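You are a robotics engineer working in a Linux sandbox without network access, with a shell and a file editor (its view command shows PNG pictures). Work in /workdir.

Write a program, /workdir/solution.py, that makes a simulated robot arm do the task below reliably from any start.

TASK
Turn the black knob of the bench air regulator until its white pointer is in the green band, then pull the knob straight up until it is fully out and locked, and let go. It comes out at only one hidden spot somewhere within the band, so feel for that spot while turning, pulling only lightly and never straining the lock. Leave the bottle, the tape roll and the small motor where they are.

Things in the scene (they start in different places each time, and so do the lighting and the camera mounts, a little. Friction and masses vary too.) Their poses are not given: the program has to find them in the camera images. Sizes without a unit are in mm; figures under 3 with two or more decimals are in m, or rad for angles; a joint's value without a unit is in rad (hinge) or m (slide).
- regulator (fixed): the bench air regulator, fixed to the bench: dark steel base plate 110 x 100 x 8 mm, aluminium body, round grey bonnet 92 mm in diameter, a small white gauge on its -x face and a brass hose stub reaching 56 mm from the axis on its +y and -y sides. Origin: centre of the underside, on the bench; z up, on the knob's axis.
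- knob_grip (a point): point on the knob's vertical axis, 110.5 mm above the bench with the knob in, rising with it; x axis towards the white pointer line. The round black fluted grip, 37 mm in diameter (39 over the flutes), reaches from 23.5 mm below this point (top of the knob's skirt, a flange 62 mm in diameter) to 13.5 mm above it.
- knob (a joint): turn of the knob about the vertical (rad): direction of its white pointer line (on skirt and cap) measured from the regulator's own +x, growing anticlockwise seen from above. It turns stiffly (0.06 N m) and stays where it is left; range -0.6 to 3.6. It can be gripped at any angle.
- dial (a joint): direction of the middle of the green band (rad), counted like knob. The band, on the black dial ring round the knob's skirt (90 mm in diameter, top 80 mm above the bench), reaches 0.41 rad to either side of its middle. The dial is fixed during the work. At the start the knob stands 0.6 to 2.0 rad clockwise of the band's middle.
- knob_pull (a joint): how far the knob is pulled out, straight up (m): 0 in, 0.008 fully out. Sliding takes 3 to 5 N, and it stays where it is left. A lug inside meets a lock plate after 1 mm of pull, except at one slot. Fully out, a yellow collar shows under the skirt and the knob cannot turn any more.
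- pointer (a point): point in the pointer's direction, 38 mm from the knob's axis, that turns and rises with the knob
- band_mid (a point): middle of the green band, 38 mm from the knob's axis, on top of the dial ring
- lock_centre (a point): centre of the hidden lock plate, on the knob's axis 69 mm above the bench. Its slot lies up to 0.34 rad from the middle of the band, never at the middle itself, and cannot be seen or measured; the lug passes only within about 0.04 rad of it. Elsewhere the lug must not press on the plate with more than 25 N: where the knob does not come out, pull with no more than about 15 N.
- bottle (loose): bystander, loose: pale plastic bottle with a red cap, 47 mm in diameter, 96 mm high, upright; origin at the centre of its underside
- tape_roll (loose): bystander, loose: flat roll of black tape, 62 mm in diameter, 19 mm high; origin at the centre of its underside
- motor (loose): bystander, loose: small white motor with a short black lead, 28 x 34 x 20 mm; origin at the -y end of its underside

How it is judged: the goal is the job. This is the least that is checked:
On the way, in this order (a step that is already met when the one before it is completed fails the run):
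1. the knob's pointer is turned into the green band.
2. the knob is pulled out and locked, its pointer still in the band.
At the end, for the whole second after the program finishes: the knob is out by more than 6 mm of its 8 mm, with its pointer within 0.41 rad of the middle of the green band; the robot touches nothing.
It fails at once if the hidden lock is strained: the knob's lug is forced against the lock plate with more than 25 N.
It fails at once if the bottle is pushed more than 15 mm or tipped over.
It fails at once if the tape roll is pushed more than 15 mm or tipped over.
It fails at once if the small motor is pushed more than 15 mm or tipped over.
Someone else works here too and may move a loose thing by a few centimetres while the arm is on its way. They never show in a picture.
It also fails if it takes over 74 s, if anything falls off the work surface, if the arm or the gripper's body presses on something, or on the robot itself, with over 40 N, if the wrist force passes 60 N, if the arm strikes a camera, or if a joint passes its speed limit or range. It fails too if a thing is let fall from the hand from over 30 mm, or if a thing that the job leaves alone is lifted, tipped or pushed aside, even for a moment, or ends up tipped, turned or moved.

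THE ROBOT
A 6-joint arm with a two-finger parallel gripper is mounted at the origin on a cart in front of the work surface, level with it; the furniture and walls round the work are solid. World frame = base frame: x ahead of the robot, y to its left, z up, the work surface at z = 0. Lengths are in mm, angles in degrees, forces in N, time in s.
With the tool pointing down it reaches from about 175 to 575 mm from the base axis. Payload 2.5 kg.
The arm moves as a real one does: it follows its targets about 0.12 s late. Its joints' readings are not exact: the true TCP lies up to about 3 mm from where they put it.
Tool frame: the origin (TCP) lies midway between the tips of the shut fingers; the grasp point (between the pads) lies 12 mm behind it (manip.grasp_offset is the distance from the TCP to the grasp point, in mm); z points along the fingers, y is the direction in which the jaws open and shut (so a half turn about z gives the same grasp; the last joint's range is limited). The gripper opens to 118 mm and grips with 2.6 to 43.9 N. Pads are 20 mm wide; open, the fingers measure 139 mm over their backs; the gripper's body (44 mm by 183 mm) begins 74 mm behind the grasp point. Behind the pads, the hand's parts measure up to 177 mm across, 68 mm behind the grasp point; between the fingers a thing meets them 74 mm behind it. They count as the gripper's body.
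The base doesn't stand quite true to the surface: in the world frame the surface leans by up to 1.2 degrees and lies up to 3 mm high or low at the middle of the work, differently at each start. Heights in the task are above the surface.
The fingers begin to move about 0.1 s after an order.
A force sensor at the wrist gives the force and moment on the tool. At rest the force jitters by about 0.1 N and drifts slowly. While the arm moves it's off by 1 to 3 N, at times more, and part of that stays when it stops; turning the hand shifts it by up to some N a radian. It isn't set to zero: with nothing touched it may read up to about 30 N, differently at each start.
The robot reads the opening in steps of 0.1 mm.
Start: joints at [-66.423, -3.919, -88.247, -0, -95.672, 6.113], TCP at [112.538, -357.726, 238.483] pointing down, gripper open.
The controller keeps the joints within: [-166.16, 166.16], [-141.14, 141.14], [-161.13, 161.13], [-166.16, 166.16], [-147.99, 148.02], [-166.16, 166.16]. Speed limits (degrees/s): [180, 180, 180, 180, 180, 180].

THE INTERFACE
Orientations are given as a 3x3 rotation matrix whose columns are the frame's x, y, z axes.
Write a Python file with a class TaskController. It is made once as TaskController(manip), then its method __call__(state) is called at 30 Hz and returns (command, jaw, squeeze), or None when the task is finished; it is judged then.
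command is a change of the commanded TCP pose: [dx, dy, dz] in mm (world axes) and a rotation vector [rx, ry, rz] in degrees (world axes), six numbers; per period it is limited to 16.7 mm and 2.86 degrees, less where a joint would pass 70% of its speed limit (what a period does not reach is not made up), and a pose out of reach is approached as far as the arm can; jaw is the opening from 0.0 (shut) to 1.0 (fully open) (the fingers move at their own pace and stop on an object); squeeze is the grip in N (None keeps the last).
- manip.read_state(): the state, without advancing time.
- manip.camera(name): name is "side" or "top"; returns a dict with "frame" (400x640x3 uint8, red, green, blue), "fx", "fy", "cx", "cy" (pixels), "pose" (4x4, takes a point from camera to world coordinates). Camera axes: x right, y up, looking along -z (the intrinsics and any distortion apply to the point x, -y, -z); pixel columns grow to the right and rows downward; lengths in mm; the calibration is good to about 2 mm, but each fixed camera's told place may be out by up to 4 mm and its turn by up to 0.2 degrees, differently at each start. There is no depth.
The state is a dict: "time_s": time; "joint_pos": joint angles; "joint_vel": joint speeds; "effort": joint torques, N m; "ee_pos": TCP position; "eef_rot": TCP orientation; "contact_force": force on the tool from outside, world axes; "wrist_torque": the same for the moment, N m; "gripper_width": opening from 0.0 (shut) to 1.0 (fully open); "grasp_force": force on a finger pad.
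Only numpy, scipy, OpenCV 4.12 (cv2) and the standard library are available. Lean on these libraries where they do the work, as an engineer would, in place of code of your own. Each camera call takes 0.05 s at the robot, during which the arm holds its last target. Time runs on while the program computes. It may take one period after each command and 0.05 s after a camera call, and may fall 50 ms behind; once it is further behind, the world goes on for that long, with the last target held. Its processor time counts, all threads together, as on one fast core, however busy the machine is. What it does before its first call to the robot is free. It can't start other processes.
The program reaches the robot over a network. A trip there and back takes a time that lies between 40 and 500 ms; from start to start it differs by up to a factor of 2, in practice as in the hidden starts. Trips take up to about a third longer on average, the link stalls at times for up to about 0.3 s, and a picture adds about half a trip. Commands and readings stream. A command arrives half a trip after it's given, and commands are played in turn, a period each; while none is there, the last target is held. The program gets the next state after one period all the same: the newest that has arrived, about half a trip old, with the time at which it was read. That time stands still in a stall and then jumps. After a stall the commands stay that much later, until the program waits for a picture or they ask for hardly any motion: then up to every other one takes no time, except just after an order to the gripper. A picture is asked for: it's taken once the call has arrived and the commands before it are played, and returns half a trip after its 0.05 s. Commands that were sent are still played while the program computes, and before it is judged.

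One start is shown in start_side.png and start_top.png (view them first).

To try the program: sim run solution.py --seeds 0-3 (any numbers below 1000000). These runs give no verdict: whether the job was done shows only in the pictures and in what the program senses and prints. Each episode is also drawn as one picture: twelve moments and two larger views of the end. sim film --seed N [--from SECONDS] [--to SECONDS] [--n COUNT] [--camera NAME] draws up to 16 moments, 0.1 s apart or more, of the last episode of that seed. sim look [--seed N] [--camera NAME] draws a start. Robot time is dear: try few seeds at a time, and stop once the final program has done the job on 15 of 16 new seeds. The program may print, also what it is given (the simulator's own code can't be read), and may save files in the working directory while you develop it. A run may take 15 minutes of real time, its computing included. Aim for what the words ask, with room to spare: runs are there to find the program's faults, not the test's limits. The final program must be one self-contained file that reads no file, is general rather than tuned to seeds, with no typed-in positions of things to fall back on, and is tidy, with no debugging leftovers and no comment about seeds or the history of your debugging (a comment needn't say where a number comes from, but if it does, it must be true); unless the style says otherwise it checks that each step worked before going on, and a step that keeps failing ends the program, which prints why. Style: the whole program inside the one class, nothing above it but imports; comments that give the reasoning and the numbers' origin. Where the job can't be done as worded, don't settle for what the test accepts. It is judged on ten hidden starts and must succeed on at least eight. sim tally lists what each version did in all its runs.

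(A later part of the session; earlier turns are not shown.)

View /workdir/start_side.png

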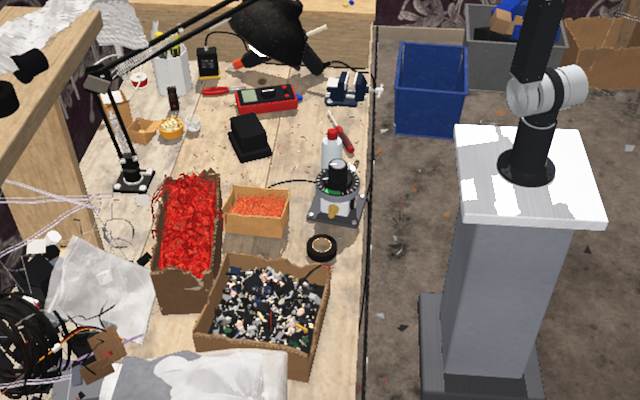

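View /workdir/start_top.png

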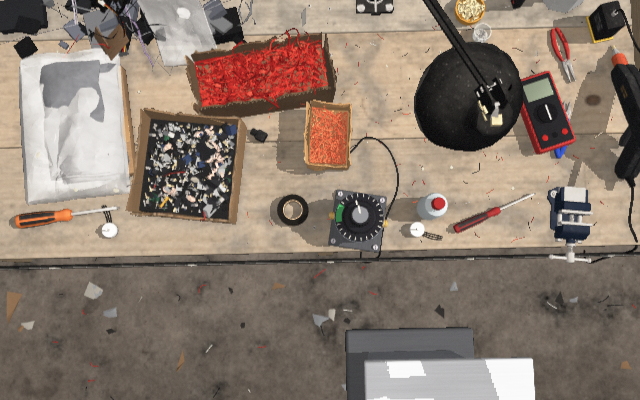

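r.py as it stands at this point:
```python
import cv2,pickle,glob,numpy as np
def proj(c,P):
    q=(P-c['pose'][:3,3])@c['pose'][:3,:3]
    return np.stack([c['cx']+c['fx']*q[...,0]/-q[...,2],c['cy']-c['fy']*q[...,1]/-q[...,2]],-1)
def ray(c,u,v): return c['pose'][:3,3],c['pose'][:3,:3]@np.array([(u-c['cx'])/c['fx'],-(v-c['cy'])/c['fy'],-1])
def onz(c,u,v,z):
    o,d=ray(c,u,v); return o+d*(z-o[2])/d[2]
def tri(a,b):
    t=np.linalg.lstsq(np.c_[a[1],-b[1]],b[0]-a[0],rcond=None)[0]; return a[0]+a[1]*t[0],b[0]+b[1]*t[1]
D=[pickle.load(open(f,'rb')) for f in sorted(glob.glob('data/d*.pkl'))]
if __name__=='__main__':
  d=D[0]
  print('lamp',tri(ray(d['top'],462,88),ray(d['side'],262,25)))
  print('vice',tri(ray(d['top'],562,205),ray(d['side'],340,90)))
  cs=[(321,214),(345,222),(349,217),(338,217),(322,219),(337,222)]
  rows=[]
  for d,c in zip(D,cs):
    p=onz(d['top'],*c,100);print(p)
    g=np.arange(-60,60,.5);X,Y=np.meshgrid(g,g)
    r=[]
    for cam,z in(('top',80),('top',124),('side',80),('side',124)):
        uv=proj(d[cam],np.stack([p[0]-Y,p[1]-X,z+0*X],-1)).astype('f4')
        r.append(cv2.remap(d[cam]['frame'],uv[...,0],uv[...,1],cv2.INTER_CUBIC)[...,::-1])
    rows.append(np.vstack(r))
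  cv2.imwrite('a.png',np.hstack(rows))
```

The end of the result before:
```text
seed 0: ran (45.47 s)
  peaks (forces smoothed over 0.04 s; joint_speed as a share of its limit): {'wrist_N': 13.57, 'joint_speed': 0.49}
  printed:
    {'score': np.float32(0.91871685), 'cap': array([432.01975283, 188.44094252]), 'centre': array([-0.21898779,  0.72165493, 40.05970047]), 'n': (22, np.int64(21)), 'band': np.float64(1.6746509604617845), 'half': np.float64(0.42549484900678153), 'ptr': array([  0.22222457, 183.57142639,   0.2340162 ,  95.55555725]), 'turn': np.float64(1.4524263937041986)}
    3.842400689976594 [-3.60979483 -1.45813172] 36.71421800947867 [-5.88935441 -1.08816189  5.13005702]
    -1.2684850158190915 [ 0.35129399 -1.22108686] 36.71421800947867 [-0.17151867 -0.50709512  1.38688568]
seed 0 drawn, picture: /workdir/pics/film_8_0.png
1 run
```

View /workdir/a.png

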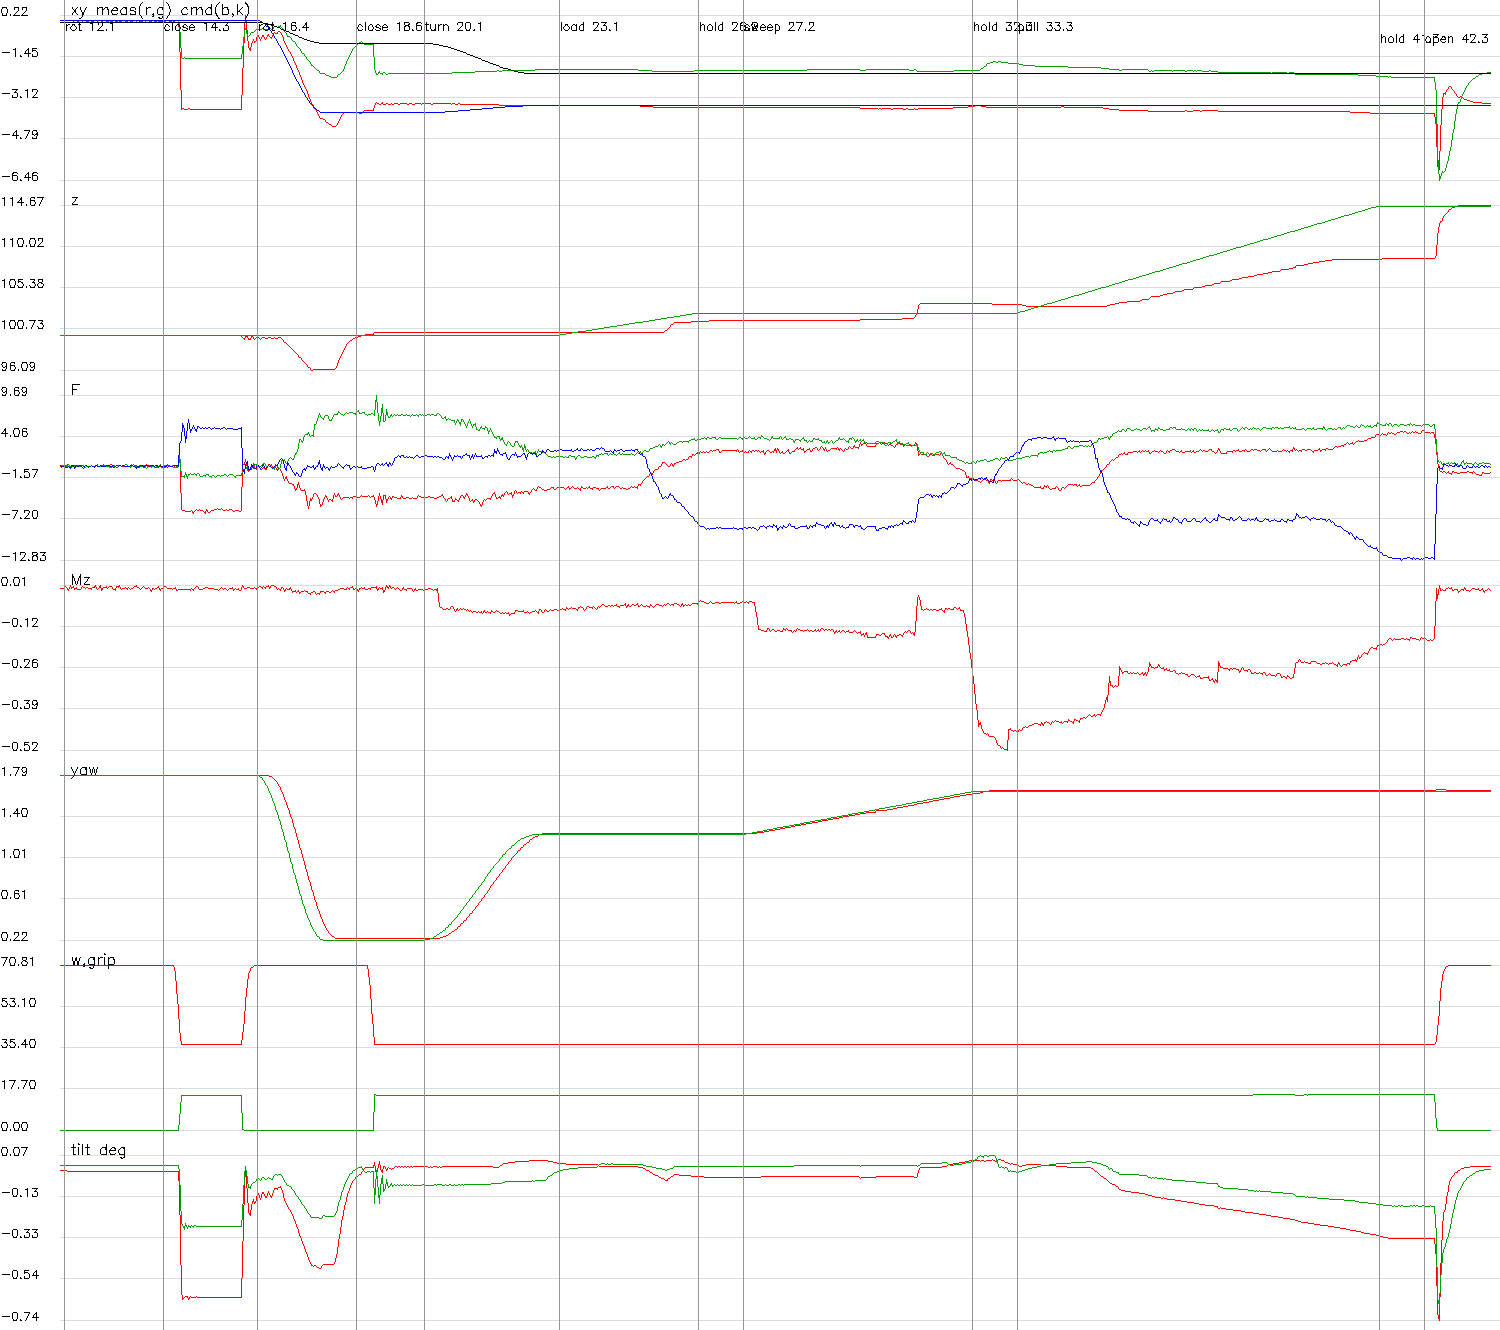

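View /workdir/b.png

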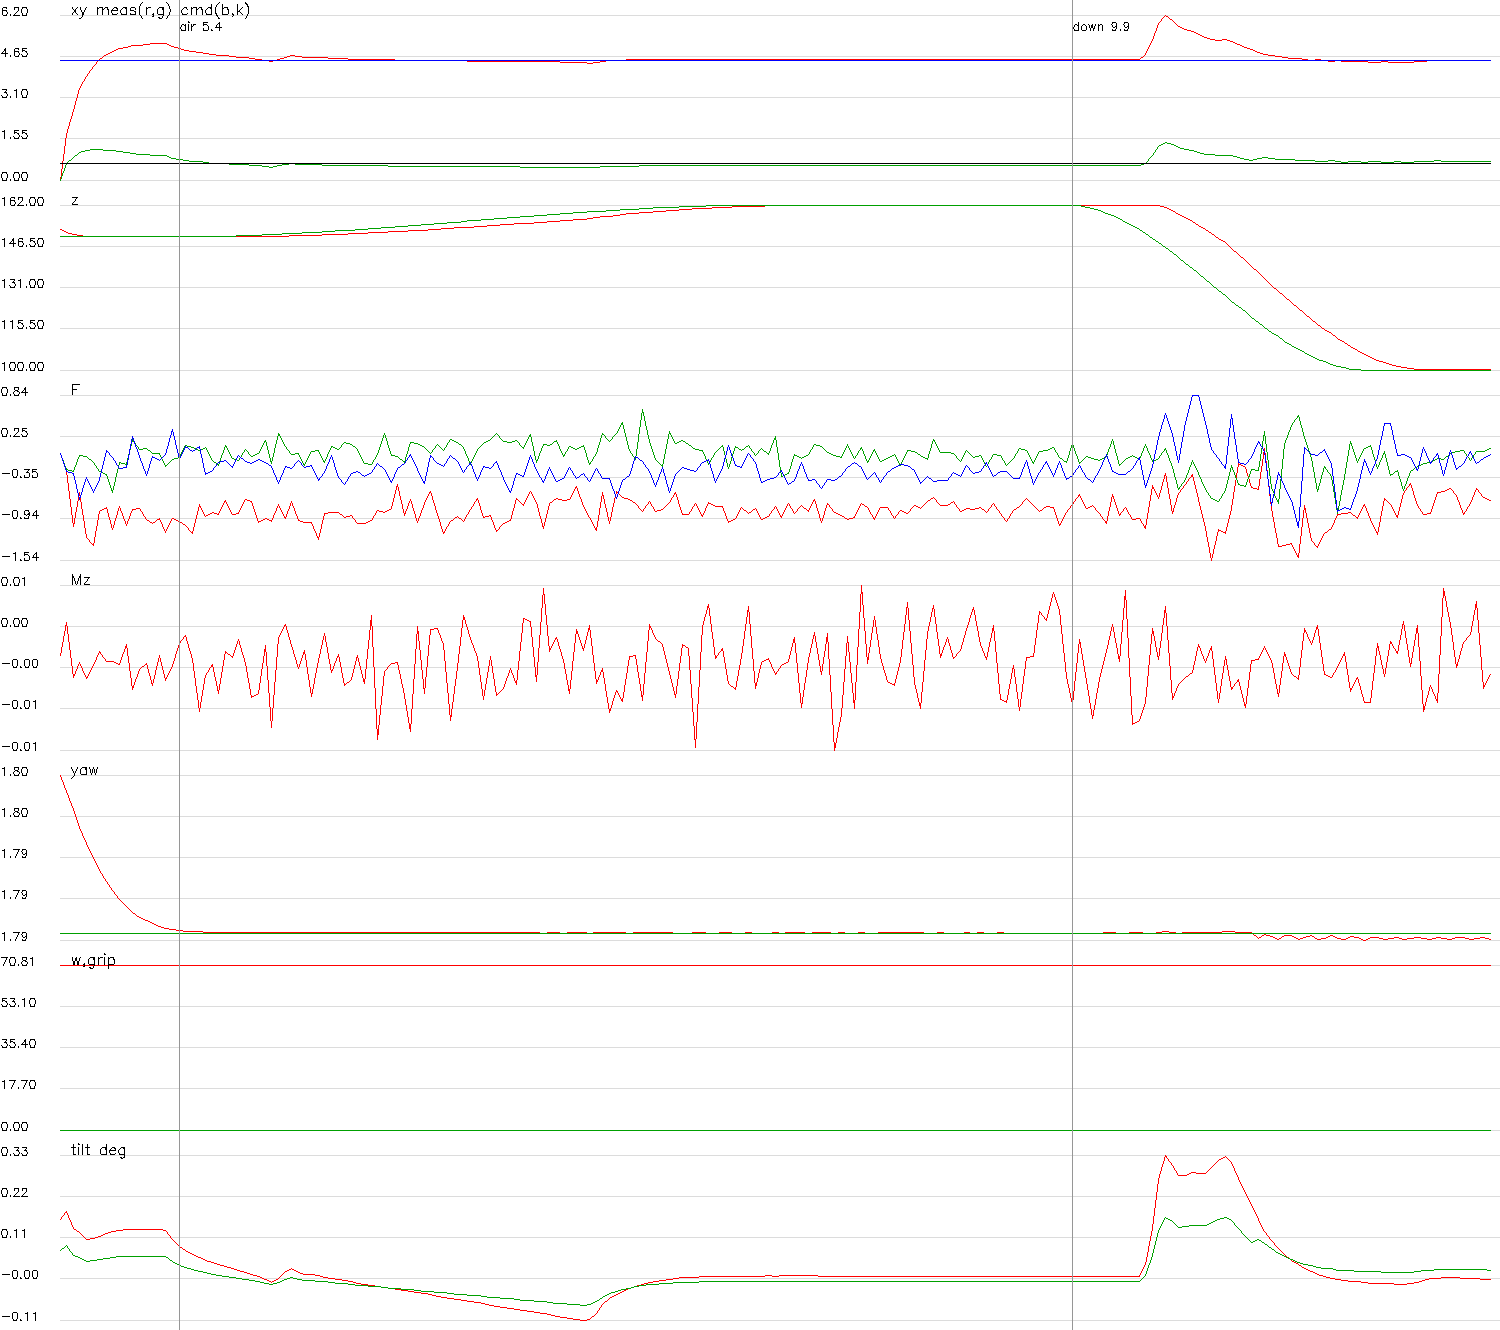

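```bash
cd /workdir; python3 -c "
import cv2
a=cv2.imread('pics/film_8_0.png');print(a.shape)
cv2.imwrite('z.png',cv2.resize(a[830:970,840:1000],None,fx=6,fy=6,interpolation=cv2.INTER_CUBIC))"
mkdir -p looks; for s in $(seq 10 39); do for c in top side; do f=$(sim look --seed $s --camera $c | sed 's/.*picture: //'); mv $f looks/${s}_$c.png; done; done; ls looks | wc -l
```

View /workdir/z.png

```text
(1125, 1200, 3)
60
```

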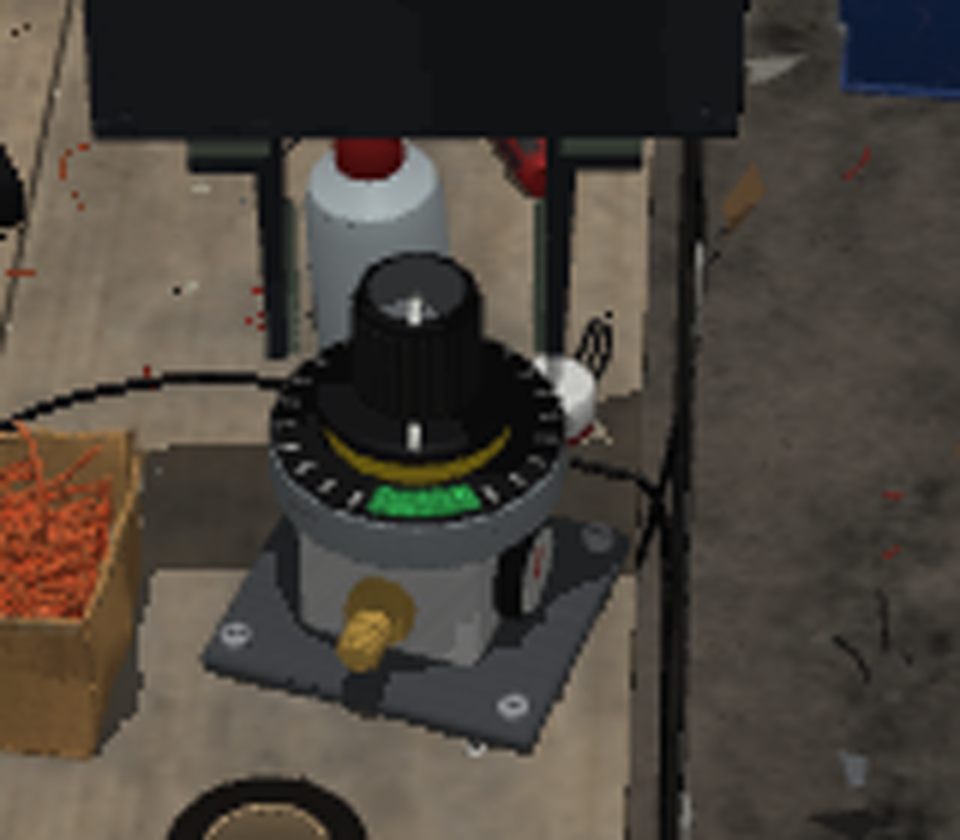

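```bash
cd /workdir; cat > solution.py <<'E'
from collections import deque

import cv2
import numpy as np
from scipy.optimize import least_squares
from scipy.spatial.transform import Rotation


class TaskController:
    """Turns the regulator's knob into the green band and pulls it out at the slot.

    1. The cameras give the knob's axis, its pointer and the band.
    2. Two grasps at right angles centre the hand on the knob by touch.
    3. The knob is turned to just short of the band, then swept slowly through
       it under a light pull, until it hops up into the slot.
    4. It is pulled to its stop and let go; the side camera confirms the result.

    The steps are generators that yield one command per period and raise
    RuntimeError when they keep failing. Units are mm, rad, N and s; directions
    are counted anticlockwise from the world's x axis.
    """

    PERIOD = 1 / 30
    DEADLINE = 67.0      # of the 74 s allowed, leaving time to let go and back off

    # The regulator, from the task's description; heights are with the knob in.
    DIAL_Z, SKIRT_Z, GRIP_Z, CAP_Z = 80.0, 87.0, 110.5, 124.0
    BAND_R, BAND_HALF = 38.0, 0.41
    KNOB_WIDTH = 37.0
    FREE_PULL, FULL_PULL = 1.0, 8.0
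    SLOT_HALF = 0.04
    # Radii of its markings, read off the camera pictures.
    CAP_R, TICK_R, COLLAR_R = 15.0, 40.0, 29.0
    POINTER_RADII = (23.0, 29.0)
    PLAN_STEP = 0.5      # mm per pixel of a plan view, about 4 times finer than the cameras

    FULL_OPENING = 118.0
    OPENING = 70.0       # 15 mm clear of the flutes on each side, yet well short of the bottle
    SQUEEZE = 20.0       # the pads carry about 15 N of pull and turn together without slipping
    HOVER = 60.0         # above the grasp; the fingertips are then 35 mm over the cap

    # The slot opens 0.38 rad from the band's middle at most; the rest covers camera error.
    SWEEP_HALF = 0.46
    SWEEP_RATE = 0.08    # rad/s: the 0.08 rad slot takes a second to pass
    # The turn ordered never leads the turn read by more than this. Whatever the
    # network's delay, the lug then stops short of the slot's far wall.
    TURN_LEAD = 0.05
    # Between the 5 N that sliding may take and the 15 N allowed, with room for sensor error.
    FEEL_PULL, FIRM_PULL = 10.0, 12.5
    # The arm gives about 2 N per mm that its target leads it; capping the lead
    # bounds the pull even if the force sensor's zero is wrong.
    PULL_LEAD = 8.0

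    def __init__(self, manip):
        self.manip = manip
        self.state = None
        self.target = None       # commanded TCP position
        self.yaw = None          # commanded direction of the tool's x axis, not wrapped
        self.opening = self.FULL_OPENING
        self.grasp = None        # TCP position for holding the knob while it is in
        self.at_knob = False
        self.zero = None         # Fz and Mz with nothing touched
        self.band = None         # direction of the band's middle
        self.side_dial = None    # the dial's centre and band as the side camera sees them
        self.script = self.run()

    def __call__(self, state):
        self.state = state
        command = next(self.script, None)
        if command is None:
            return None
        return command, self.opening / self.FULL_OPENING, self.SQUEEZE

    # ---------------------------------------------------------------- the job

    def run(self):
        self.target, self.yaw = self.position, self.direction(self.state["eef_rot"])
        try:
            pointer = yield from self.survey()
            yield from self.approach(pointer)
            yield from self.extract(pointer)
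        except RuntimeError as reason:
            print(f"Stopped: {reason}.")
            yield from self.back_off()

    def survey(self):
        """Finds the knob and the band. Returns the pointer's angle from the band's middle."""
        for _ in range(4):
            top, side = self.manip.camera("top"), self.manip.camera("side")
            found = self.find_regulator(top, side)
            if found is not None:
                axis, self.band, pointer, self.side_dial = found
                self.grasp = np.array([*axis, self.GRIP_Z - self.manip.grasp_offset])
                return pointer
            yield from self.hold(0.3)
        raise RuntimeError("the cameras do not show the regulator's dial and pointer")

    def approach(self, pointer):
        """Brings the hand down round the knob, centred on it, jaws either side of the pointer."""
        # The last joint is at mid-range when the tool's x axis points away from
        # the base. Of the two equal grasps, take the one that is nearer to that
        # halfway through the turn.
        bearing = np.arctan2(self.grasp[1], self.grasp[0])
        halfway = self.band + (pointer + self.SWEEP_HALF) / 2
        yaw = self.band + pointer + np.pi * np.round((bearing - halfway) / np.pi)

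        # Swinging round the base at the start's radius and height passes over the
        # things on the bench and stays away from the lamp behind them.
        self.opening = self.OPENING
        yield from self.swing(bearing, yaw + np.pi / 2)
        yield from self.move(self.grasp + [0, 0, self.HOVER], self.yaw)
        yield from self.settle(0.6)
        # The arm is still sagging when it is first read. At rest in the air it
        # stands on its target, so the target can be taken from the readings now.
        self.target, self.yaw = self.position, self.read_yaw
        yield from self.descend()

        # A grasp centres the hand only along the jaws, so the first is made crosswise.
        yield from self.grip()
        yield from self.release()
        yield from self.move(self.grasp, yaw, turn_rate=1.2)
        yield from self.settle()

    def extract(self, pointer):
        """Turns, feels and pulls, until the side camera shows the knob out."""
        for _ in range(2):
            pointer = yield from self.turn_to_band(pointer)
            yield from self.tare()
            yield from self.grip()
            band_yaw = self.read_yaw - pointer
            yield from self.feel_and_pull(band_yaw)
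            pointer = self.read_yaw - band_yaw
            yield from self.back_off()

            side = self.manip.camera("side")
            collar = self.collar_height(side)
            if collar > self.FULL_PULL / 2:     # the skirt hides part of it from above
                seen = self.pointer_angle(side, *self.side_dial, pointer, 0.5, self.FULL_PULL)
                pointer = pointer if seen is None else seen
                if abs(pointer) > self.BAND_HALF:
                    raise RuntimeError("the knob is out but its pointer is not in the band")
                print(f"Done: the knob is out, {collar:.1f} mm of its collar shows, and the "
                      f"pointer is {pointer:+.2f} rad from the band's middle.")
                return
            if collar > self.FULL_PULL / 4:
                raise RuntimeError("the knob is in its slot but only part of the way out")
            yield from self.descend()
        raise RuntimeError("the yellow collar does not show after pulling")

    def turn_to_band(self, pointer):
        """Turns the pointer to where the sweep starts and lets go. Returns the pointer's angle."""
        for _ in range(3):
            yield from self.grip()
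            before = self.read_yaw
            yield from self.move(self.grasp, self.yaw - self.SWEEP_HALF - pointer)
            yield from self.settle()
            pointer += self.read_yaw - before
            yield from self.release()
            # Should the hand's shadow hide the pointer, the wrist's angle stands.
            seen = self.pointer_angle(self.manip.camera("side"), *self.side_dial, pointer, 0.6)
            pointer = pointer if seen is None else seen
            if -0.15 < pointer + self.SWEEP_HALF < 0.06:
                return pointer
        raise RuntimeError("the knob does not turn with the hand")

    def feel_and_pull(self, band_yaw):
        """Sweeps the band under a light pull, both ways if need be, and pulls out at the slot."""
        # The arm gives about 1 mm to each pull, so a rise 1.2 mm short still counts as full.
        enough = self.FULL_PULL - self.FREE_PULL - 1.2
        on_plate = self.position[2] + self.FREE_PULL
        yield from self.pull_to_stop(self.FEEL_PULL)
        if self.position[2] - on_plate > enough:
            return
        for sense, pull in ((1, self.FEEL_PULL), (-1, self.FIRM_PULL), (1, self.FIRM_PULL)):
            end = band_yaw + sense * self.SWEEP_HALF
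            while sense * (end - self.read_yaw) > 0.02:
                slot = yield from self.sweep(end, sense, pull)
                if slot is not None:
                    slot_yaw, on_plate = slot
                    yield from self.move(self.target, slot_yaw)
                    yield from self.pull_to_stop(self.FIRM_PULL)
                    if self.position[2] - on_plate > enough:
                        return
                    if self.position[2] - on_plate > 2.0:
                        raise RuntimeError("the knob rose into its slot but not all the way out")
        raise RuntimeError("no slot was felt anywhere in the band")

    def sweep(self, end, sense, pull):
        """Turns towards the yaw `end` while pulling.

        Returns the yaw of the slot's middle and the height of the hand before it
        rose, or None on reaching the end.
        """
        heights = deque(maxlen=round(1.0 / self.PERIOD))
        while sense * (end - self.read_yaw) > 0.02:
            self.check_time()
            heights.append(self.position[2])
            # On the plate the height holds to 0.3 mm; at the slot it hops by 2 mm or so.
            if heights[-1] - min(heights) > 0.7:
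                return self.read_yaw + sense * 0.8 * self.SLOT_HALF, min(heights)
            # Dragging the lug takes under 0.2 N m; more is the slot's far wall.
            if -sense * self.torque > 0.32:
                return self.read_yaw - sense * self.SLOT_HALF, min(heights)
            room = min(self.TURN_LEAD - sense * (self.yaw - self.read_yaw), sense * (end - self.yaw))
            turn = np.clip(room, 0, self.SWEEP_RATE * self.PERIOD)
            yield self.pull_step(pull, self.yaw + sense * turn)
        return None

    def pull_to_stop(self, pull):
        """Pulls until the knob stands still under nearly the full force `pull`."""
        recent = deque(maxlen=round(0.5 / self.PERIOD))
        start = self.time
        while self.time - start < 9.0:
            self.check_time()
            if not recent or self.time > recent[-1][0]:
                recent.append((self.time, self.position[2], self.pull))
            _, heights, pulls = np.transpose(recent)
            if len(recent) == recent.maxlen and np.ptp(heights) < 0.15 and pulls.min() > pull - 2.5:
                return
            yield self.pull_step(pull, self.yaw)
        raise RuntimeError("no steady pull builds up; the fingers may be slipping")

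    def pull_step(self, pull, yaw):
        """One period of force control, slow enough to be stable with 1 s of delay."""
        speed = np.clip(0.35 * (pull - self.pull), -5.0, 2.5)
        height = min(self.target[2] + speed * self.PERIOD, self.position[2] + self.PULL_LEAD)
        return self.step([*self.target[:2], height], yaw)

    def descend(self):
        """Lowers the open hand round the knob, and draws back if a finger lands on something."""
        self.at_knob = True
        yield from self.tare()
        for command in self.move(self.grasp, self.yaw, speed=40.0):
            if -self.pull > 10.0:
                raise RuntimeError("a finger met something on the way down")
            yield command
        yield from self.settle()

    def grip(self):
        """Shuts the jaws on the knob, and moves the target to where the knob draws the hand."""
        self.opening = 0.0
        yield from self.wait_for(lambda: self.state["grasp_force"] > self.SQUEEZE / 2,
                                 "the fingers do not shut on anything")
        across = np.array([-np.sin(self.yaw), np.cos(self.yaw), 0.0])
        for _ in range(3):
            yield from self.hold(0.3)
            if self.width < self.KNOB_WIDTH - 6:
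                raise RuntimeError("the fingers missed the knob")
            # If only one pad has reached the knob, half the spare opening is still to go.
            spare = max(self.width - self.KNOB_WIDTH, 0.0)
            shift = (self.position - self.grasp) @ across
            self.grasp = self.grasp + (shift + np.sign(shift) * spare / 2) * across
            yield from self.move(self.grasp, self.yaw)
            if spare < 2.5:      # the flutes add up to 2 mm
                return
        raise RuntimeError("the fingers do not close on both sides of the knob")

    def release(self):
        self.opening = self.OPENING
        yield from self.wait_for(lambda: self.width > self.OPENING - 3, "the fingers do not open")

    def back_off(self):
        """Lets go and rises. Any pull stays on till the jaws open, so the knob is not pushed in."""
        if self.at_knob:
            self.at_knob = False
            yield from self.release()
            yield from self.move(self.grasp + [0, 0, self.HOVER], self.yaw)
            yield from self.settle()

    # ---------------------------------------------------------------- motion

    def step(self, position, yaw):
        """The command that takes the target to this position and yaw."""
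        position = np.array(position, float)
        command = np.array([*(position - self.target), 0.0, 0.0, np.degrees(yaw - self.yaw)])
        self.target, self.yaw = position, yaw
        return command

    def ramp(self, duration):
        """Eases from 0 to 1, at up to 1.5 times the mean speed."""
        count = max(round(duration / self.PERIOD), 4)
        share = np.arange(1, count + 1) / count
        return share * share * (3 - 2 * share)

    def move(self, position, yaw, speed=80.0, turn_rate=0.6):
        """Moves in a straight line."""
        start, way = self.target, position - self.target
        start_yaw, turn = self.yaw, yaw - self.yaw
        for share in self.ramp(max(np.linalg.norm(way) / speed, abs(turn) / turn_rate)):
            yield self.step(start + share * way, start_yaw + share * turn)

    def swing(self, bearing, yaw):
        """Moves round the base to a bearing, at 0.9 rad/s on average, well inside the limits."""
        start, arc = self.target, bearing - np.arctan2(self.target[1], self.target[0])
        start_yaw, turn = self.yaw, yaw - self.yaw
        for share in self.ramp(max(1.6 * abs(arc), abs(turn)) / 0.9):
            position = Rotation.from_euler("z", share * arc).apply(start)
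            yield self.step(position, start_yaw + share * turn)

    def hold(self, duration):
        for _ in range(round(duration / self.PERIOD)):
            yield np.zeros(6)

    def wait_for(self, condition, failure):
        start = self.time
        while not condition():
            if self.time - start > 3.0:
                raise RuntimeError(failure)
            yield np.zeros(6)

    def settle(self, duration=0.25):
        """Waits until the readings show the arm near its target and still for `duration`."""
        since, place = self.time, self.position

        def at_rest():
            nonlocal since, place
            arrived = np.linalg.norm(self.position - self.target) < 10 and abs(self.read_yaw - self.yaw) < 0.03
            if not arrived or np.linalg.norm(self.position - place) > 0.3:
                since, place = self.time, self.position
            return self.time - since >= duration

        yield from self.wait_for(at_rest, "the arm does not reach its target")

    # ---------------------------------------------------------------- readings

    def tare(self):
        """Zeroes the wrist sensor. Its zero shifts as the hand turns, so this is done just before use."""
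        readings = []
        for command in self.hold(0.3):
            yield command
            readings.append((self.state["contact_force"][2], self.state["wrist_torque"][2]))
        self.zero = np.median(readings, axis=0)

    def check_time(self):
        if self.time > self.DEADLINE:
            raise RuntimeError("time ran out before the knob came out")

    @property
    def time(self):
        return self.state["time_s"]

    @property
    def position(self):
        return np.array(self.state["ee_pos"], float)

    @property
    def read_yaw(self):
        return self.yaw + self.wrap(self.direction(self.state["eef_rot"]) - self.yaw)

    @property
    def width(self):
        return self.state["gripper_width"] * self.FULL_OPENING

    @property
    def pull(self):
        return self.zero[0] - self.state["contact_force"][2]

    @property
    def torque(self):
        return self.state["wrist_torque"][2] - self.zero[1]

    @staticmethod
    def direction(rotation):
        return np.arctan2(rotation[1][0], rotation[0][0])

    @staticmethod
    def wrap(angle):
        return (angle + np.pi) % (2 * np.pi) - np.pi

    # ---------------------------------------------------------------- vision

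    def find_regulator(self, top, side):
        """Returns the knob's axis, the band's direction, the pointer's angle from it
        and the side camera's own (centre, band) of the dial; None if they are not seen."""
        for patch in self.green_patches(top):
            cap = self.find_cap(top, patch)
            dial = None if cap is None else self.fit_dial(top, cap, patch)
            if dial is None:
                continue
            centre, band = dial
            # The pointer starts 0.6 to 2.0 rad clockwise of the band's middle.
            pointer = self.pointer_angle(top, centre, band, -1.3, 0.95)
            # Each camera's told pose is off by some mm, so each gets its own fit.
            twins = [p for p in self.green_patches(side) if np.linalg.norm(p - patch) < 30]
            side_dial = self.fit_dial(side, centre + twins[0] - patch, twins[0]) if twins else None
            if pointer is not None and side_dial is not None:
                # The slanting view counts less: it mistakes height for distance.
                return (2 * centre + side_dial[0]) / 3, band, pointer, side_dial
        return None

    def green_patches(self, camera):
        """The middles of the largest green patches, taken to lie at the dial's height."""
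        hsv = cv2.cvtColor(camera["frame"], cv2.COLOR_RGB2HSV)
        mask = cv2.inRange(hsv, (52, 55, 60), (85, 255, 255))
        _, _, stats, middles = cv2.connectedComponentsWithStats(mask)
        areas = stats[1:, cv2.CC_STAT_AREA]
        pose = np.asarray(camera["pose"])
        patches = []
        for index in np.argsort(-areas)[:5]:
            if areas[index] >= 25:       # the band covers 60 pixels or more
                u, v = middles[index + 1]
                ray = pose[:3, :3] @ [(u - camera["cx"]) / camera["fx"], (camera["cy"] - v) / camera["fy"], -1]
                patches.append(pose[:2, 3] + ray[:2] * (self.DIAL_Z - pose[2, 3]) / ray[2])
        return patches

    def find_cap(self, camera, patch):
        """The centre of the knob's cap, a pale disc in a black rim, one band radius from the patch."""
        view, places = self.plan_view(camera, patch, self.CAP_Z, 70)
        half = round(self.KNOB_WIDTH / 2 / self.PLAN_STEP)
        radius = np.hypot(*np.mgrid[-half:half + 1, -half:half + 1]) * self.PLAN_STEP
        disc = np.clip((self.CAP_R - radius) / 2 + 0.5, 0, 1).astype(np.float32)
        knob = (radius <= self.KNOB_WIDTH / 2).astype(np.uint8)
        score = cv2.matchTemplate(view.min(axis=2), disc, cv2.TM_CCOEFF_NORMED, mask=knob)
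        places = places[half:-half, half:-half]
        possible = np.abs(np.linalg.norm(places - patch, axis=2) - self.BAND_R) < 10
        score = np.where(possible & np.isfinite(score), score, 0)
        best = np.unravel_index(score.argmax(), score.shape)
        return places[best] if score[best] > 0.6 else None

    def fit_dial(self, camera, guess, patch):
        """The dial's centre, from a circle through its white ticks, and the band's direction."""
        view, places = self.plan_view(camera, guess, self.DIAL_Z, 55)
        on_ring = np.abs(np.linalg.norm(places - guess, axis=2) - self.TICK_R) < 9
        green = view[..., 1] - view[..., 0]
        in_band = on_ring & (green > np.median(green[np.linalg.norm(places - patch, axis=2) < 5]) / 2)

        # A tick is a bright spot under 8 mm across, and the brightest within 3 mm.
        grey = cv2.GaussianBlur(view.min(axis=2), (0, 0), 1.5)
        spots = cv2.morphologyEx(grey, cv2.MORPH_TOPHAT, cv2.getStructuringElement(cv2.MORPH_ELLIPSE, (17, 17)))
        ticks = places[on_ring & ~in_band & (spots > 20) & (spots == cv2.dilate(spots, np.ones((11, 11))))]
        if len(ticks) < 8 or not in_band.any():
            return None
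        fit = least_squares(lambda centre: np.linalg.norm(ticks - centre, axis=1) - self.TICK_R,
                            guess, loss="cauchy", f_scale=0.7)
        if np.count_nonzero(np.abs(fit.fun) < 1.5) < 8:
            return None
        x, y = np.median(places[in_band], axis=0) - fit.x
        rough = np.arctan2(y, x)
        offsets = places[in_band] - fit.x
        angles = self.wrap(np.arctan2(offsets[:, 1], offsets[:, 0]) - rough)
        return fit.x, rough + angles[np.abs(angles) < 1.5 * self.BAND_HALF].mean()

    def pointer_angle(self, camera, centre, band, expected, reach, rise=0.0):
        """Angle from the band's middle to the white line on the skirt, looked for
        within `reach` of `expected`; None if no line stands out."""
        angles = expected + np.arange(-reach, reach, 0.01)
        radii = np.linspace(*self.POINTER_RADII, 7)[:, None]
        colours = self.sample(camera, centre[0] + radii * np.cos(band + angles),
                              centre[1] + radii * np.sin(band + angles), self.SKIRT_Z + rise)
        profile = colours.min(axis=2).mean(axis=0)
        profile -= np.median(profile)
        peak = profile.argmax()
        if profile[peak] < 25:
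            return None
        weights = np.clip(profile - profile[peak] / 2, 0, None) * (np.abs(angles - angles[peak]) < 0.25)
        return np.average(angles, weights=weights)

    def collar_height(self, camera):
        """How many mm of yellow show between dial and skirt, on the side facing the camera."""
        centre = self.side_dial[0]
        x, y = np.asarray(camera["pose"])[:2, 3] - centre
        angles = np.arctan2(y, x) + np.linspace(-0.7, 0.7, 29)
        heights = np.arange(self.DIAL_Z - 3, self.DIAL_Z + self.FULL_PULL + 3, self.PLAN_STEP)[:, None]
        colours = self.sample(camera, centre[0] + self.COLLAR_R * np.cos(angles),
                              centre[1] + self.COLLAR_R * np.sin(angles), heights)
        hsv = cv2.cvtColor(colours.astype(np.uint8), cv2.COLOR_RGB2HSV)
        yellow = cv2.inRange(hsv, (15, 110, 40), (40, 255, 255)) > 0
        return np.median(yellow.sum(axis=0)) * self.PLAN_STEP

    def plan_view(self, camera, centre, height, half):
        """The picture redrawn on a level square at `height`, and the x, y of each of its pixels."""
        offsets = np.arange(-half, half + self.PLAN_STEP, self.PLAN_STEP)
        x, y = np.meshgrid(centre[0] + offsets, centre[1] + offsets)
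        return self.sample(camera, x, y, height), np.dstack([x, y])

    @staticmethod
    def sample(camera, x, y, z):
        """The picture's colours at a grid of world points."""
        pose = np.asarray(camera["pose"])
        points = (np.stack(np.broadcast_arrays(x, y, z), axis=-1) - pose[:3, 3]) @ pose[:3, :3]
        u = camera["cx"] - camera["fx"] * points[..., 0] / points[..., 2]
        v = camera["cy"] + camera["fy"] * points[..., 1] / points[..., 2]
        return cv2.remap(camera["frame"].astype(np.float32), u.astype(np.float32), v.astype(np.float32),
                         cv2.INTER_LINEAR)
E
cat > tv.py <<'E'
from r import *; from solution import TaskController as T; import time
np.set_printoptions(precision=2,suppress=True,legacy='1.25')
t=T(None)
for d in D:
    a=time.time();o=t.find_regulator(d['top'],d['side']);t.side_dial=o[3];print(o,t.pointer_angle(d['side'],*o[3],o[2],.6),t.collar_height(d['side']),time.time()-a)
# looks have no calibration: borrow one, and shift the side principal point so that the bands coincide
rows=[]
for s in range(10,40):
    top=dict(D[2]['top'],frame=cv2.imread(f'looks/{s}_top.png')[...,::-1].copy());side=dict(D[2]['side'],frame=cv2.imread(f'looks/{s}_side.png')[...,::-1].copy())
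    p=t.green_patches(top); k=[i for i,q in enumerate(p) if t.find_cap(top,q) is not None]; p=p[k[0]]
    q=min(t.green_patches(side),key=lambda q:np.linalg.norm(q-p))
    e=proj(side,np.r_[q,80])-proj(side,np.r_[p,80]);side['cx']+=e[0];side['cy']+=e[1]
    o=t.find_regulator(top,side)
    if o is None: print(s,'FAIL');continue
    t.side_dial=o[3];print(s,k,o[0],np.array([o[1],o[3][1]-o[1],o[2],t.pointer_angle(side,*o[3],o[2],.6)-o[2],t.collar_height(side)]))
    c=(3*o[0]-o[3][0])/2; v=t.plan_view(top,c,84,55)[0].astype('u1')[...,::-1].copy()
    for a,col in((o[1],(0,0,255)),(o[1]+o[2],(255,0,0))): cv2.line(v,(110,110),(int(110+100*np.cos(a)),int(110+100*np.sin(a))),col)
    rows.append(v)
cv2.imwrite('a.png',np.vstack([np.hstack(rows[i:i+6]) for i in range(0,len(rows)-5,6)]))
E
python3 tv.py
```

View /workdir/a.png

```text
(array([412.14, 216.09]), 2.1836765803143, -1.6244849733468663, (array([413.35, 211.39]), 2.2057665950268355)) -1.655082728430036 0.0 0.1267557144165039
(array([401.97, 183.15]), 1.5129562846029172, -1.0116912178503346, (array([401.54, 185.34]), 1.4950128784712602)) -1.0592503322130375 0.0 0.0965571403503418
(array([430.21, 191.09]), 1.6758378641332348, -1.4537252187449183, (array([427.01, 194.91]), 1.6828663092263068)) -1.4617004336611301 0.0 0.07788562774658203
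(array([415.69, 195.77]), 1.5746253766189588, -1.583226776372427, (array([417.17, 202.82]), 1.5791564736390644)) -1.5788700103260709 0.0 0.06862568855285645
(array([440.67, 217.38]), 1.5555650640172392, -1.1630546347446293, (array([444.45, 216.68]), 1.5761983855817245)) -1.1985667672844147 0.0 0.06945919990539551
(array([409.82, 194.01]), 1.7511170032600256, -1.6199124836716716, (array([410.58, 195.08]), 1.7512249474690593)) -1.6405523992530158 0.0 0.06927847862243652
10 [0] [460.67 218.81] [ 1.58 -0.01 -1.19 -0.04  0.  ]
11 [0] [396.96 224.22] [ 1.21 -0.04 -1.36  0.02  0.  ]
12 [0] [442.86 249.91] [ 1.89  0.02 -1.88  0.    0.  ]
13 [0] [462.08 218.86] [ 2.    0.02 -1.43 -0.04  0.  ]
14 [0] [434.77 211.14] [ 2.09 -0.06 -1.19  0.02  0.  ]
15 [0] [454.98 218.69] [ 2.11  0.04 -1.41 -0.05  0.  ]
16 [0] [445.46 214.07] [ 1.75  0.02 -1.12 -0.    0.  ]
17 [0] [463.62 187.  ] [ 1.48 -0.   -1.1  -0.09  0.  ]
18 [0] [430.8 242. ] [ 1.84 -0.   -1.51 -0.04  0.  ]
19 [0] [412.86 261.5 ] [ 1.97 -0.05 -1.03 -0.01  0.  ]
20 [0] [426.67 237.27] [ 1.76  0.01 -1.57 -0.02  0.  ]
21 [0] [429.98 253.06] [ 1.57  0.03 -1.44  0.04  0.  ]
22 [0] [411.21 192.96] [ 1.82 -0.   -1.02 -0.04  0.  ]
23 [0] [451.79 262.86] [ 1.61  0.01 -1.65  0.06  0.  ]
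24 [0] [438.51 206.79] [ 1.8   0.04 -1.08 -0.    0.  ]
25 [0] [426.53 187.65] [ 1.3   0.05 -0.62  0.03  0.  ]
26 [0] [429.1  205.64] [ 2.11 -0.01 -1.42 -0.04  0.  ]
27 [0] [455.97 224.61] [ 1.93  0.   -1.97 -0.03  0.  ]
28 [0] [428.85 216.87] [ 1.69 -0.07 -1.61  0.08  0.  ]
29 [0] [397.25 226.06] [ 1.35 -0.04 -1.12  0.02  0.  ]
30 [0] [435.31 215.18] [ 2.01  0.04 -1.65 -0.04  0.  ]
31 [0] [456.79 190.67] [ 1.85  0.02 -1.73 -0.15  0.  ]
32 [0] [414.78 247.59] [ 1.78  0.02 -1.14  0.02  0.  ]
33 [0] [409.37 223.26] [ 1.68 -0.   -1.2  -0.03  0.  ]
34 [0] [438.85 248.68] [ 1.81 -0.02 -1.19  0.02  0.  ]
35 [0] [423.69 228.13] [ 1.74 -0.03 -1.05 -0.01  0.  ]
36 [0] [407.44 203.48] [ 1.82 -0.01 -1.4  -0.08  0.  ]
37 [0] [431.93 241.16] [ 1.73 -0.01 -0.85 -0.02  0.  ]
38 [0] [419.66 193.99] [ 2.13  0.01 -1.39 -0.01  0.  ]
39 [0] [447.55 221.25] [ 1.71  0.01 -1.59 -0.03  0.  ]
```

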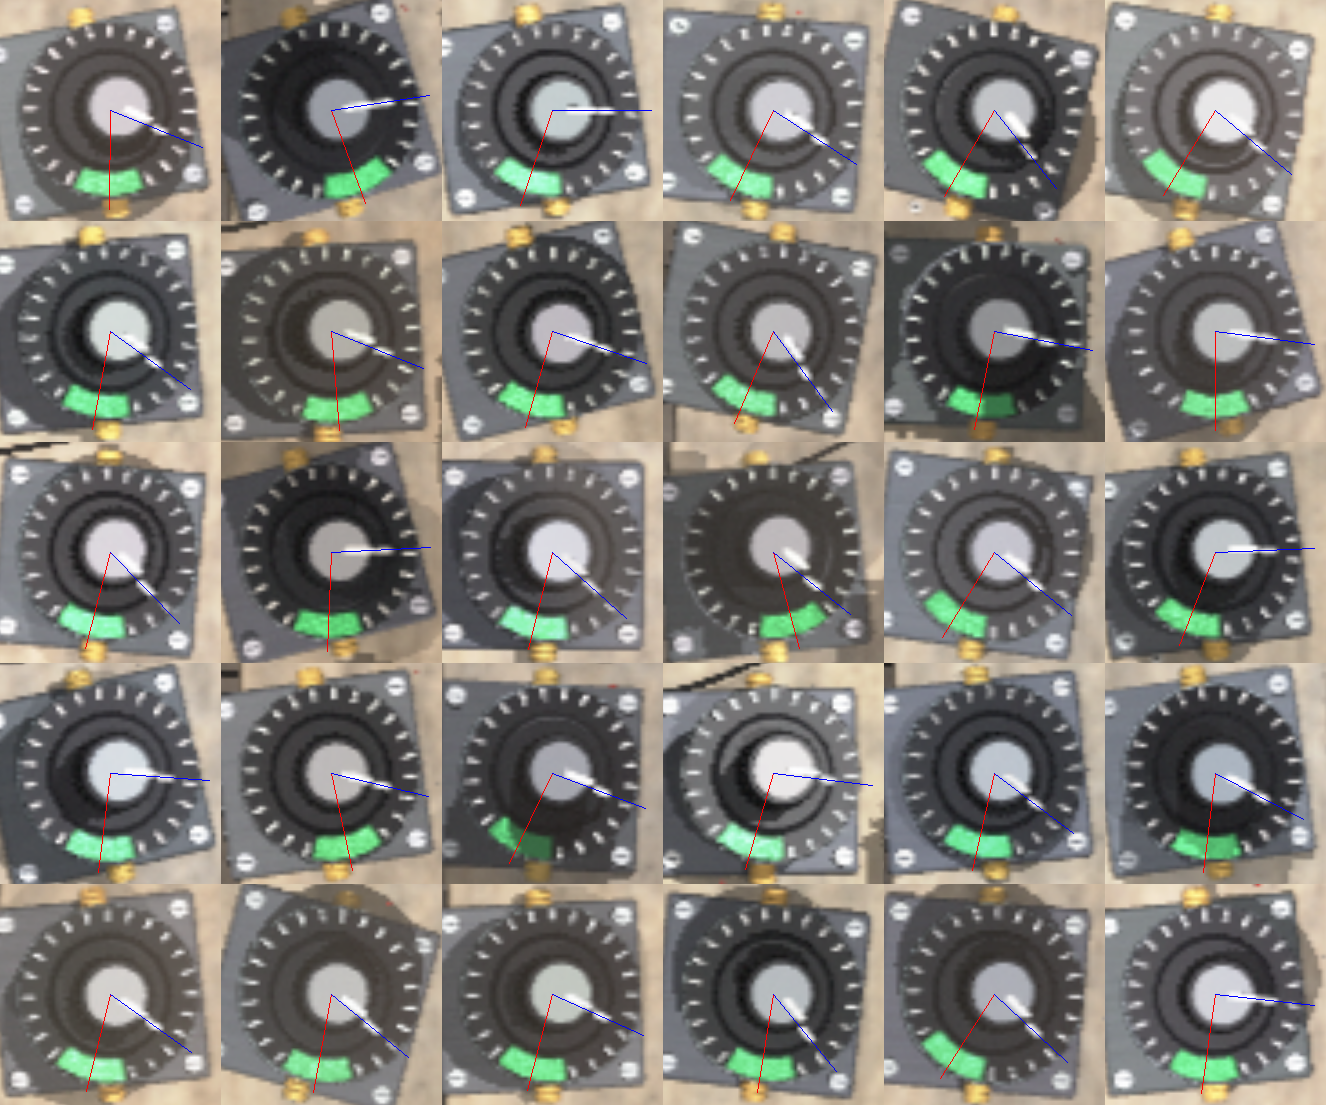

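```bash
cd /workdir; python3 - <<'E'
s=open('solution.py').read()
s=s.replace('''        green = view[..., 1] - view[..., 0]
        in_band = on_ring & (green > np.median(green[np.linalg.norm(places - patch, axis=2) < 5]) / 2)
''','''        # A ratio of colours, because a shadow may fall across part of the band.
        in_band = on_ring & (view[..., 1] > 1.3 * view[..., 0] + 8)
''').replace("def fit_dial(self, camera, guess, patch)","def fit_dial(self, camera, guess)").replace("self.fit_dial(top, cap, patch)","self.fit_dial(top, cap)").replace("centre + twins[0] - patch, twins[0])","centre + twins[0] - patch)")
s=s.replace("# the band covers 60 pixels or more","# the band, some 31 by 12 mm, covers about 100 pixels")
open('solution.py','w').write(s)
E
python3 tv.py | tail -30 | awk '{printf "%s;",$0} NR%2==0{print ""}'
cat > wrap.txt <<'E'

import pickle,time as _t
_B=TaskController
class _M:
    def __init__(s,m): s.m=m; s.grasp_offset=m.grasp_offset; s.pics=[]
    def camera(s,n): c=s.m.camera(n); s.pics.append(c); return c
class TaskController(_B):
    def __init__(s,m): super().__init__(_M(m)); s.log=[]
    def pointer_angle(s,*a):
        o=super().pointer_angle(*a); print('ptr exp %.3f seen'%a[3],o); return o
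    def __call__(s,st):
        o=super().__call__(st)
        g=s.script;n=[]
        while g is not None and getattr(g,'gi_frame',None): n.append(g.gi_code.co_name); g=g.gi_yieldfrom
        n=[x for x in n if x not in('move','hold','settle','wait_for')]
        if o is None:
            f='/workdir/data/L%d'%(s.manip.pics[0]['pose'][0][3]*100); print(f)
            pickle.dump(s.log,open(f+'.pkl','wb'));pickle.dump((s.manip.pics,s.side_dial),open(f+'.pic','wb'))
        else: s.log.append(dict(st,cp=s.target.copy(),yaw=s.yaw,tag=n[-1][:7],zero=s.zero))
        return o
E
cat solution.py wrap.txt > dev.py; sim run dev.py --seeds 1-3
```

```text
10 [0] [460.67 218.81] [ 1.58 -0.01 -1.19 -0.05  0.  ];11 [0] [396.96 224.22] [ 1.22 -0.04 -1.36  0.02  0.  ];
12 [0] [442.85 249.86] [ 1.89  0.02 -1.88  0.    0.  ];13 [0] [462.08 218.86] [ 2.    0.02 -1.43 -0.04  0.  ];
14 [0] [434.77 211.14] [ 2.09 -0.05 -1.19  0.01  0.  ];15 [0] [454.98 218.69] [ 2.11  0.03 -1.41 -0.04  0.  ];
16 [0] [445.46 214.07] [ 1.75  0.02 -1.12 -0.01  0.  ];17 [0] [463.62 187.  ] [ 1.48  0.   -1.1  -0.09  0.  ];
18 [0] [430.8 242. ] [ 1.84  0.   -1.51 -0.05  0.  ];19 [0] [412.86 261.5 ] [ 1.97 -0.04 -1.04 -0.01  0.  ];
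20 [0] [426.67 237.27] [ 1.74 -0.03 -1.55  0.01  0.  ];21 [0] [429.98 253.06] [ 1.57  0.03 -1.44  0.04  0.  ];
22 [0] [411.21 192.96] [ 1.82  0.   -1.02 -0.04  0.  ];23 [0] [451.79 262.86] [ 1.61  0.01 -1.65  0.06  0.  ];
24 [0] [438.55 206.9 ] [ 1.8   0.04 -1.08 -0.02  0.  ];25 [0] [426.53 187.65] [ 1.3   0.05 -0.62  0.03  0.  ];
26 [0] [429.1  205.64] [ 2.11 -0.01 -1.42 -0.04  0.  ];27 [0] [455.97 224.61] [ 1.93  0.01 -1.96 -0.03  0.  ];
28 [0] [428.85 216.87] [ 1.69 -0.06 -1.61  0.07  0.  ];29 [0] [397.25 226.06] [ 1.36 -0.03 -1.12  0.01  0.  ];
30 [0] [435.31 215.18] [ 2.01  0.01 -1.65 -0.02  0.  ];31 [0] [456.86 190.66] [ 1.85  0.03 -1.72 -0.17  0.  ];
32 [0] [414.78 247.59] [ 1.78  0.02 -1.14  0.02  0.  ];33 [0] [409.37 223.26] [ 1.68 -0.   -1.2  -0.03  0.  ];
34 [0] [438.86 248.61] [ 1.81 -0.03 -1.19  0.02  0.  ];35 [0] [423.69 228.13] [ 1.74 -0.02 -1.05 -0.02  0.  ];
36 [0] [407.44 203.48] [ 1.83 -0.   -1.4  -0.08  0.  ];37 [0] [431.93 241.16] [ 1.72  0.   -0.84 -0.02  0.  ];
38 [0] [419.66 193.99] [ 2.13  0.01 -1.38 -0.    0.  ];39 [0] [447.55 221.25] [ 1.71  0.01 -1.59 -0.03  0.  ];
seed 1: stopped at 18.15 s: the program stopped with an error, or used up its computing time (18.15 s)
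  peaks (forces smoothed over 0.04 s; joint_speed as a share of its limit): {'wrist_N': 5.26, 'joint_speed': 0.49}
  printed:
    Traceback (most recent call last):
      File "/workdir/dev.py", line 80, in run
        yield from self.approach(pointer)
      File "/workdir/dev.py", line 122, in approach
        yield from self.settle()
      File "/workdir/dev.py", line 322, in settle
        yield from self.wait_for(at_rest, "the arm does not reach its target")
      File "/workdir/dev.py", line 308, in wait_for
        raise RuntimeError(failure)
    RuntimeError: the arm does not reach its target
    
    During handling of the above exception, another exception occurred:
    
    Traceback (most recent call last):
      File "/workdir/dev.py", line 496, in __call__
        o=super().__call__(st)
      File "/workdir/dev.py", line 69, in __call__
        command = next(self.script, None)
      File "/workdir/dev.py", line 84, in run
        yield from self.back_off()
      File "/workdir/dev.py", line 268, in back_off
        yield from self.settle()
      File "/workdir/dev.py", line 322, in settle
        yield from self.wait_for(at_rest, "the arm does not reach its target")
      File "/workdir/dev.py", line 308, in wait_for
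        raise RuntimeError(failure)
    RuntimeError: the arm does not reach its target
    ptr exp -1.300 seen -1.6253485478983807
    Stopped: the arm does not reach its target.
seed 2: stopped at 18.48 s: the program stopped with an error, or used up its computing time (18.48 s)
  peaks (forces smoothed over 0.04 s; joint_speed as a share of its limit): {'wrist_N': 11.6, 'joint_speed': 0.49}
  printed:
    Traceback (most recent call last):
      File "/workdir/dev.py", line 80, in run
        yield from self.approach(pointer)
      File "/workdir/dev.py", line 122, in approach
        yield from self.settle()
      File "/workdir/dev.py", line 322, in settle
        yield from self.wait_for(at_rest, "the arm does not reach its target")
      File "/workdir/dev.py", line 308, in wait_for
        raise RuntimeError(failure)
    RuntimeError: the arm does not reach its target
    
    During handling of the above exception, another exception occurred:
    
    Traceback (most recent call last):
      File "/workdir/dev.py", line 496, in __call__
        o=super().__call__(st)
      File "/workdir/dev.py", line 69, in __call__
        command = next(self.script, None)
      File "/workdir/dev.py", line 84, in run
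        yield from self.back_off()
      File "/workdir/dev.py", line 268, in back_off
        yield from self.settle()
      File "/workdir/dev.py", line 322, in settle
        yield from self.wait_for(at_rest, "the arm does not reach its target")
      File "/workdir/dev.py", line 308, in wait_for
        raise RuntimeError(failure)
    RuntimeError: the arm does not reach its target
    ptr exp -1.300 seen -1.5835911421288555
    Stopped: the arm does not reach its target.
seed 3: stopped at 17.88 s: the program stopped with an error, or used up its computing time (17.88 s)
  peaks (forces smoothed over 0.04 s; joint_speed as a share of its limit): {'wrist_N': 2.8, 'joint_speed': 0.49}
  printed:
    Traceback (most recent call last):
      File "/workdir/dev.py", line 80, in run
        yield from self.approach(pointer)
      File "/workdir/dev.py", line 122, in approach
        yield from self.settle()
      File "/workdir/dev.py", line 322, in settle
        yield from self.wait_for(at_rest, "the arm does not reach its target")
      File "/workdir/dev.py", line 308, in wait_for
        raise RuntimeError(failure)
    RuntimeError: the arm does not reach its target
    
    During handling of the above exception, another exception occurred:
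    
    Traceback (most recent call last):
      File "/workdir/dev.py", line 496, in __call__
        o=super().__call__(st)
      File "/workdir/dev.py", line 69, in __call__
        command = next(self.script, None)
      File "/workdir/dev.py", line 84, in run
        yield from self.back_off()
      File "/workdir/dev.py", line 268, in back_off
        yield from self.settle()
      File "/workdir/dev.py", line 322, in settle
        yield from self.wait_for(at_rest, "the arm does not reach its target")
      File "/workdir/dev.py", line 308, in wait_for
        raise RuntimeError(failure)
    RuntimeError: the arm does not reach its target
    ptr exp -1.300 seen -1.0007056584751803
    Stopped: the arm does not reach its target.
seed 1 drawn, picture: /workdir/pics/film_11_1.png
seed 2 drawn, picture: /workdir/pics/film_11_2.png
seed 3 drawn, picture: /workdir/pics/film_11_3.png
3 run
```

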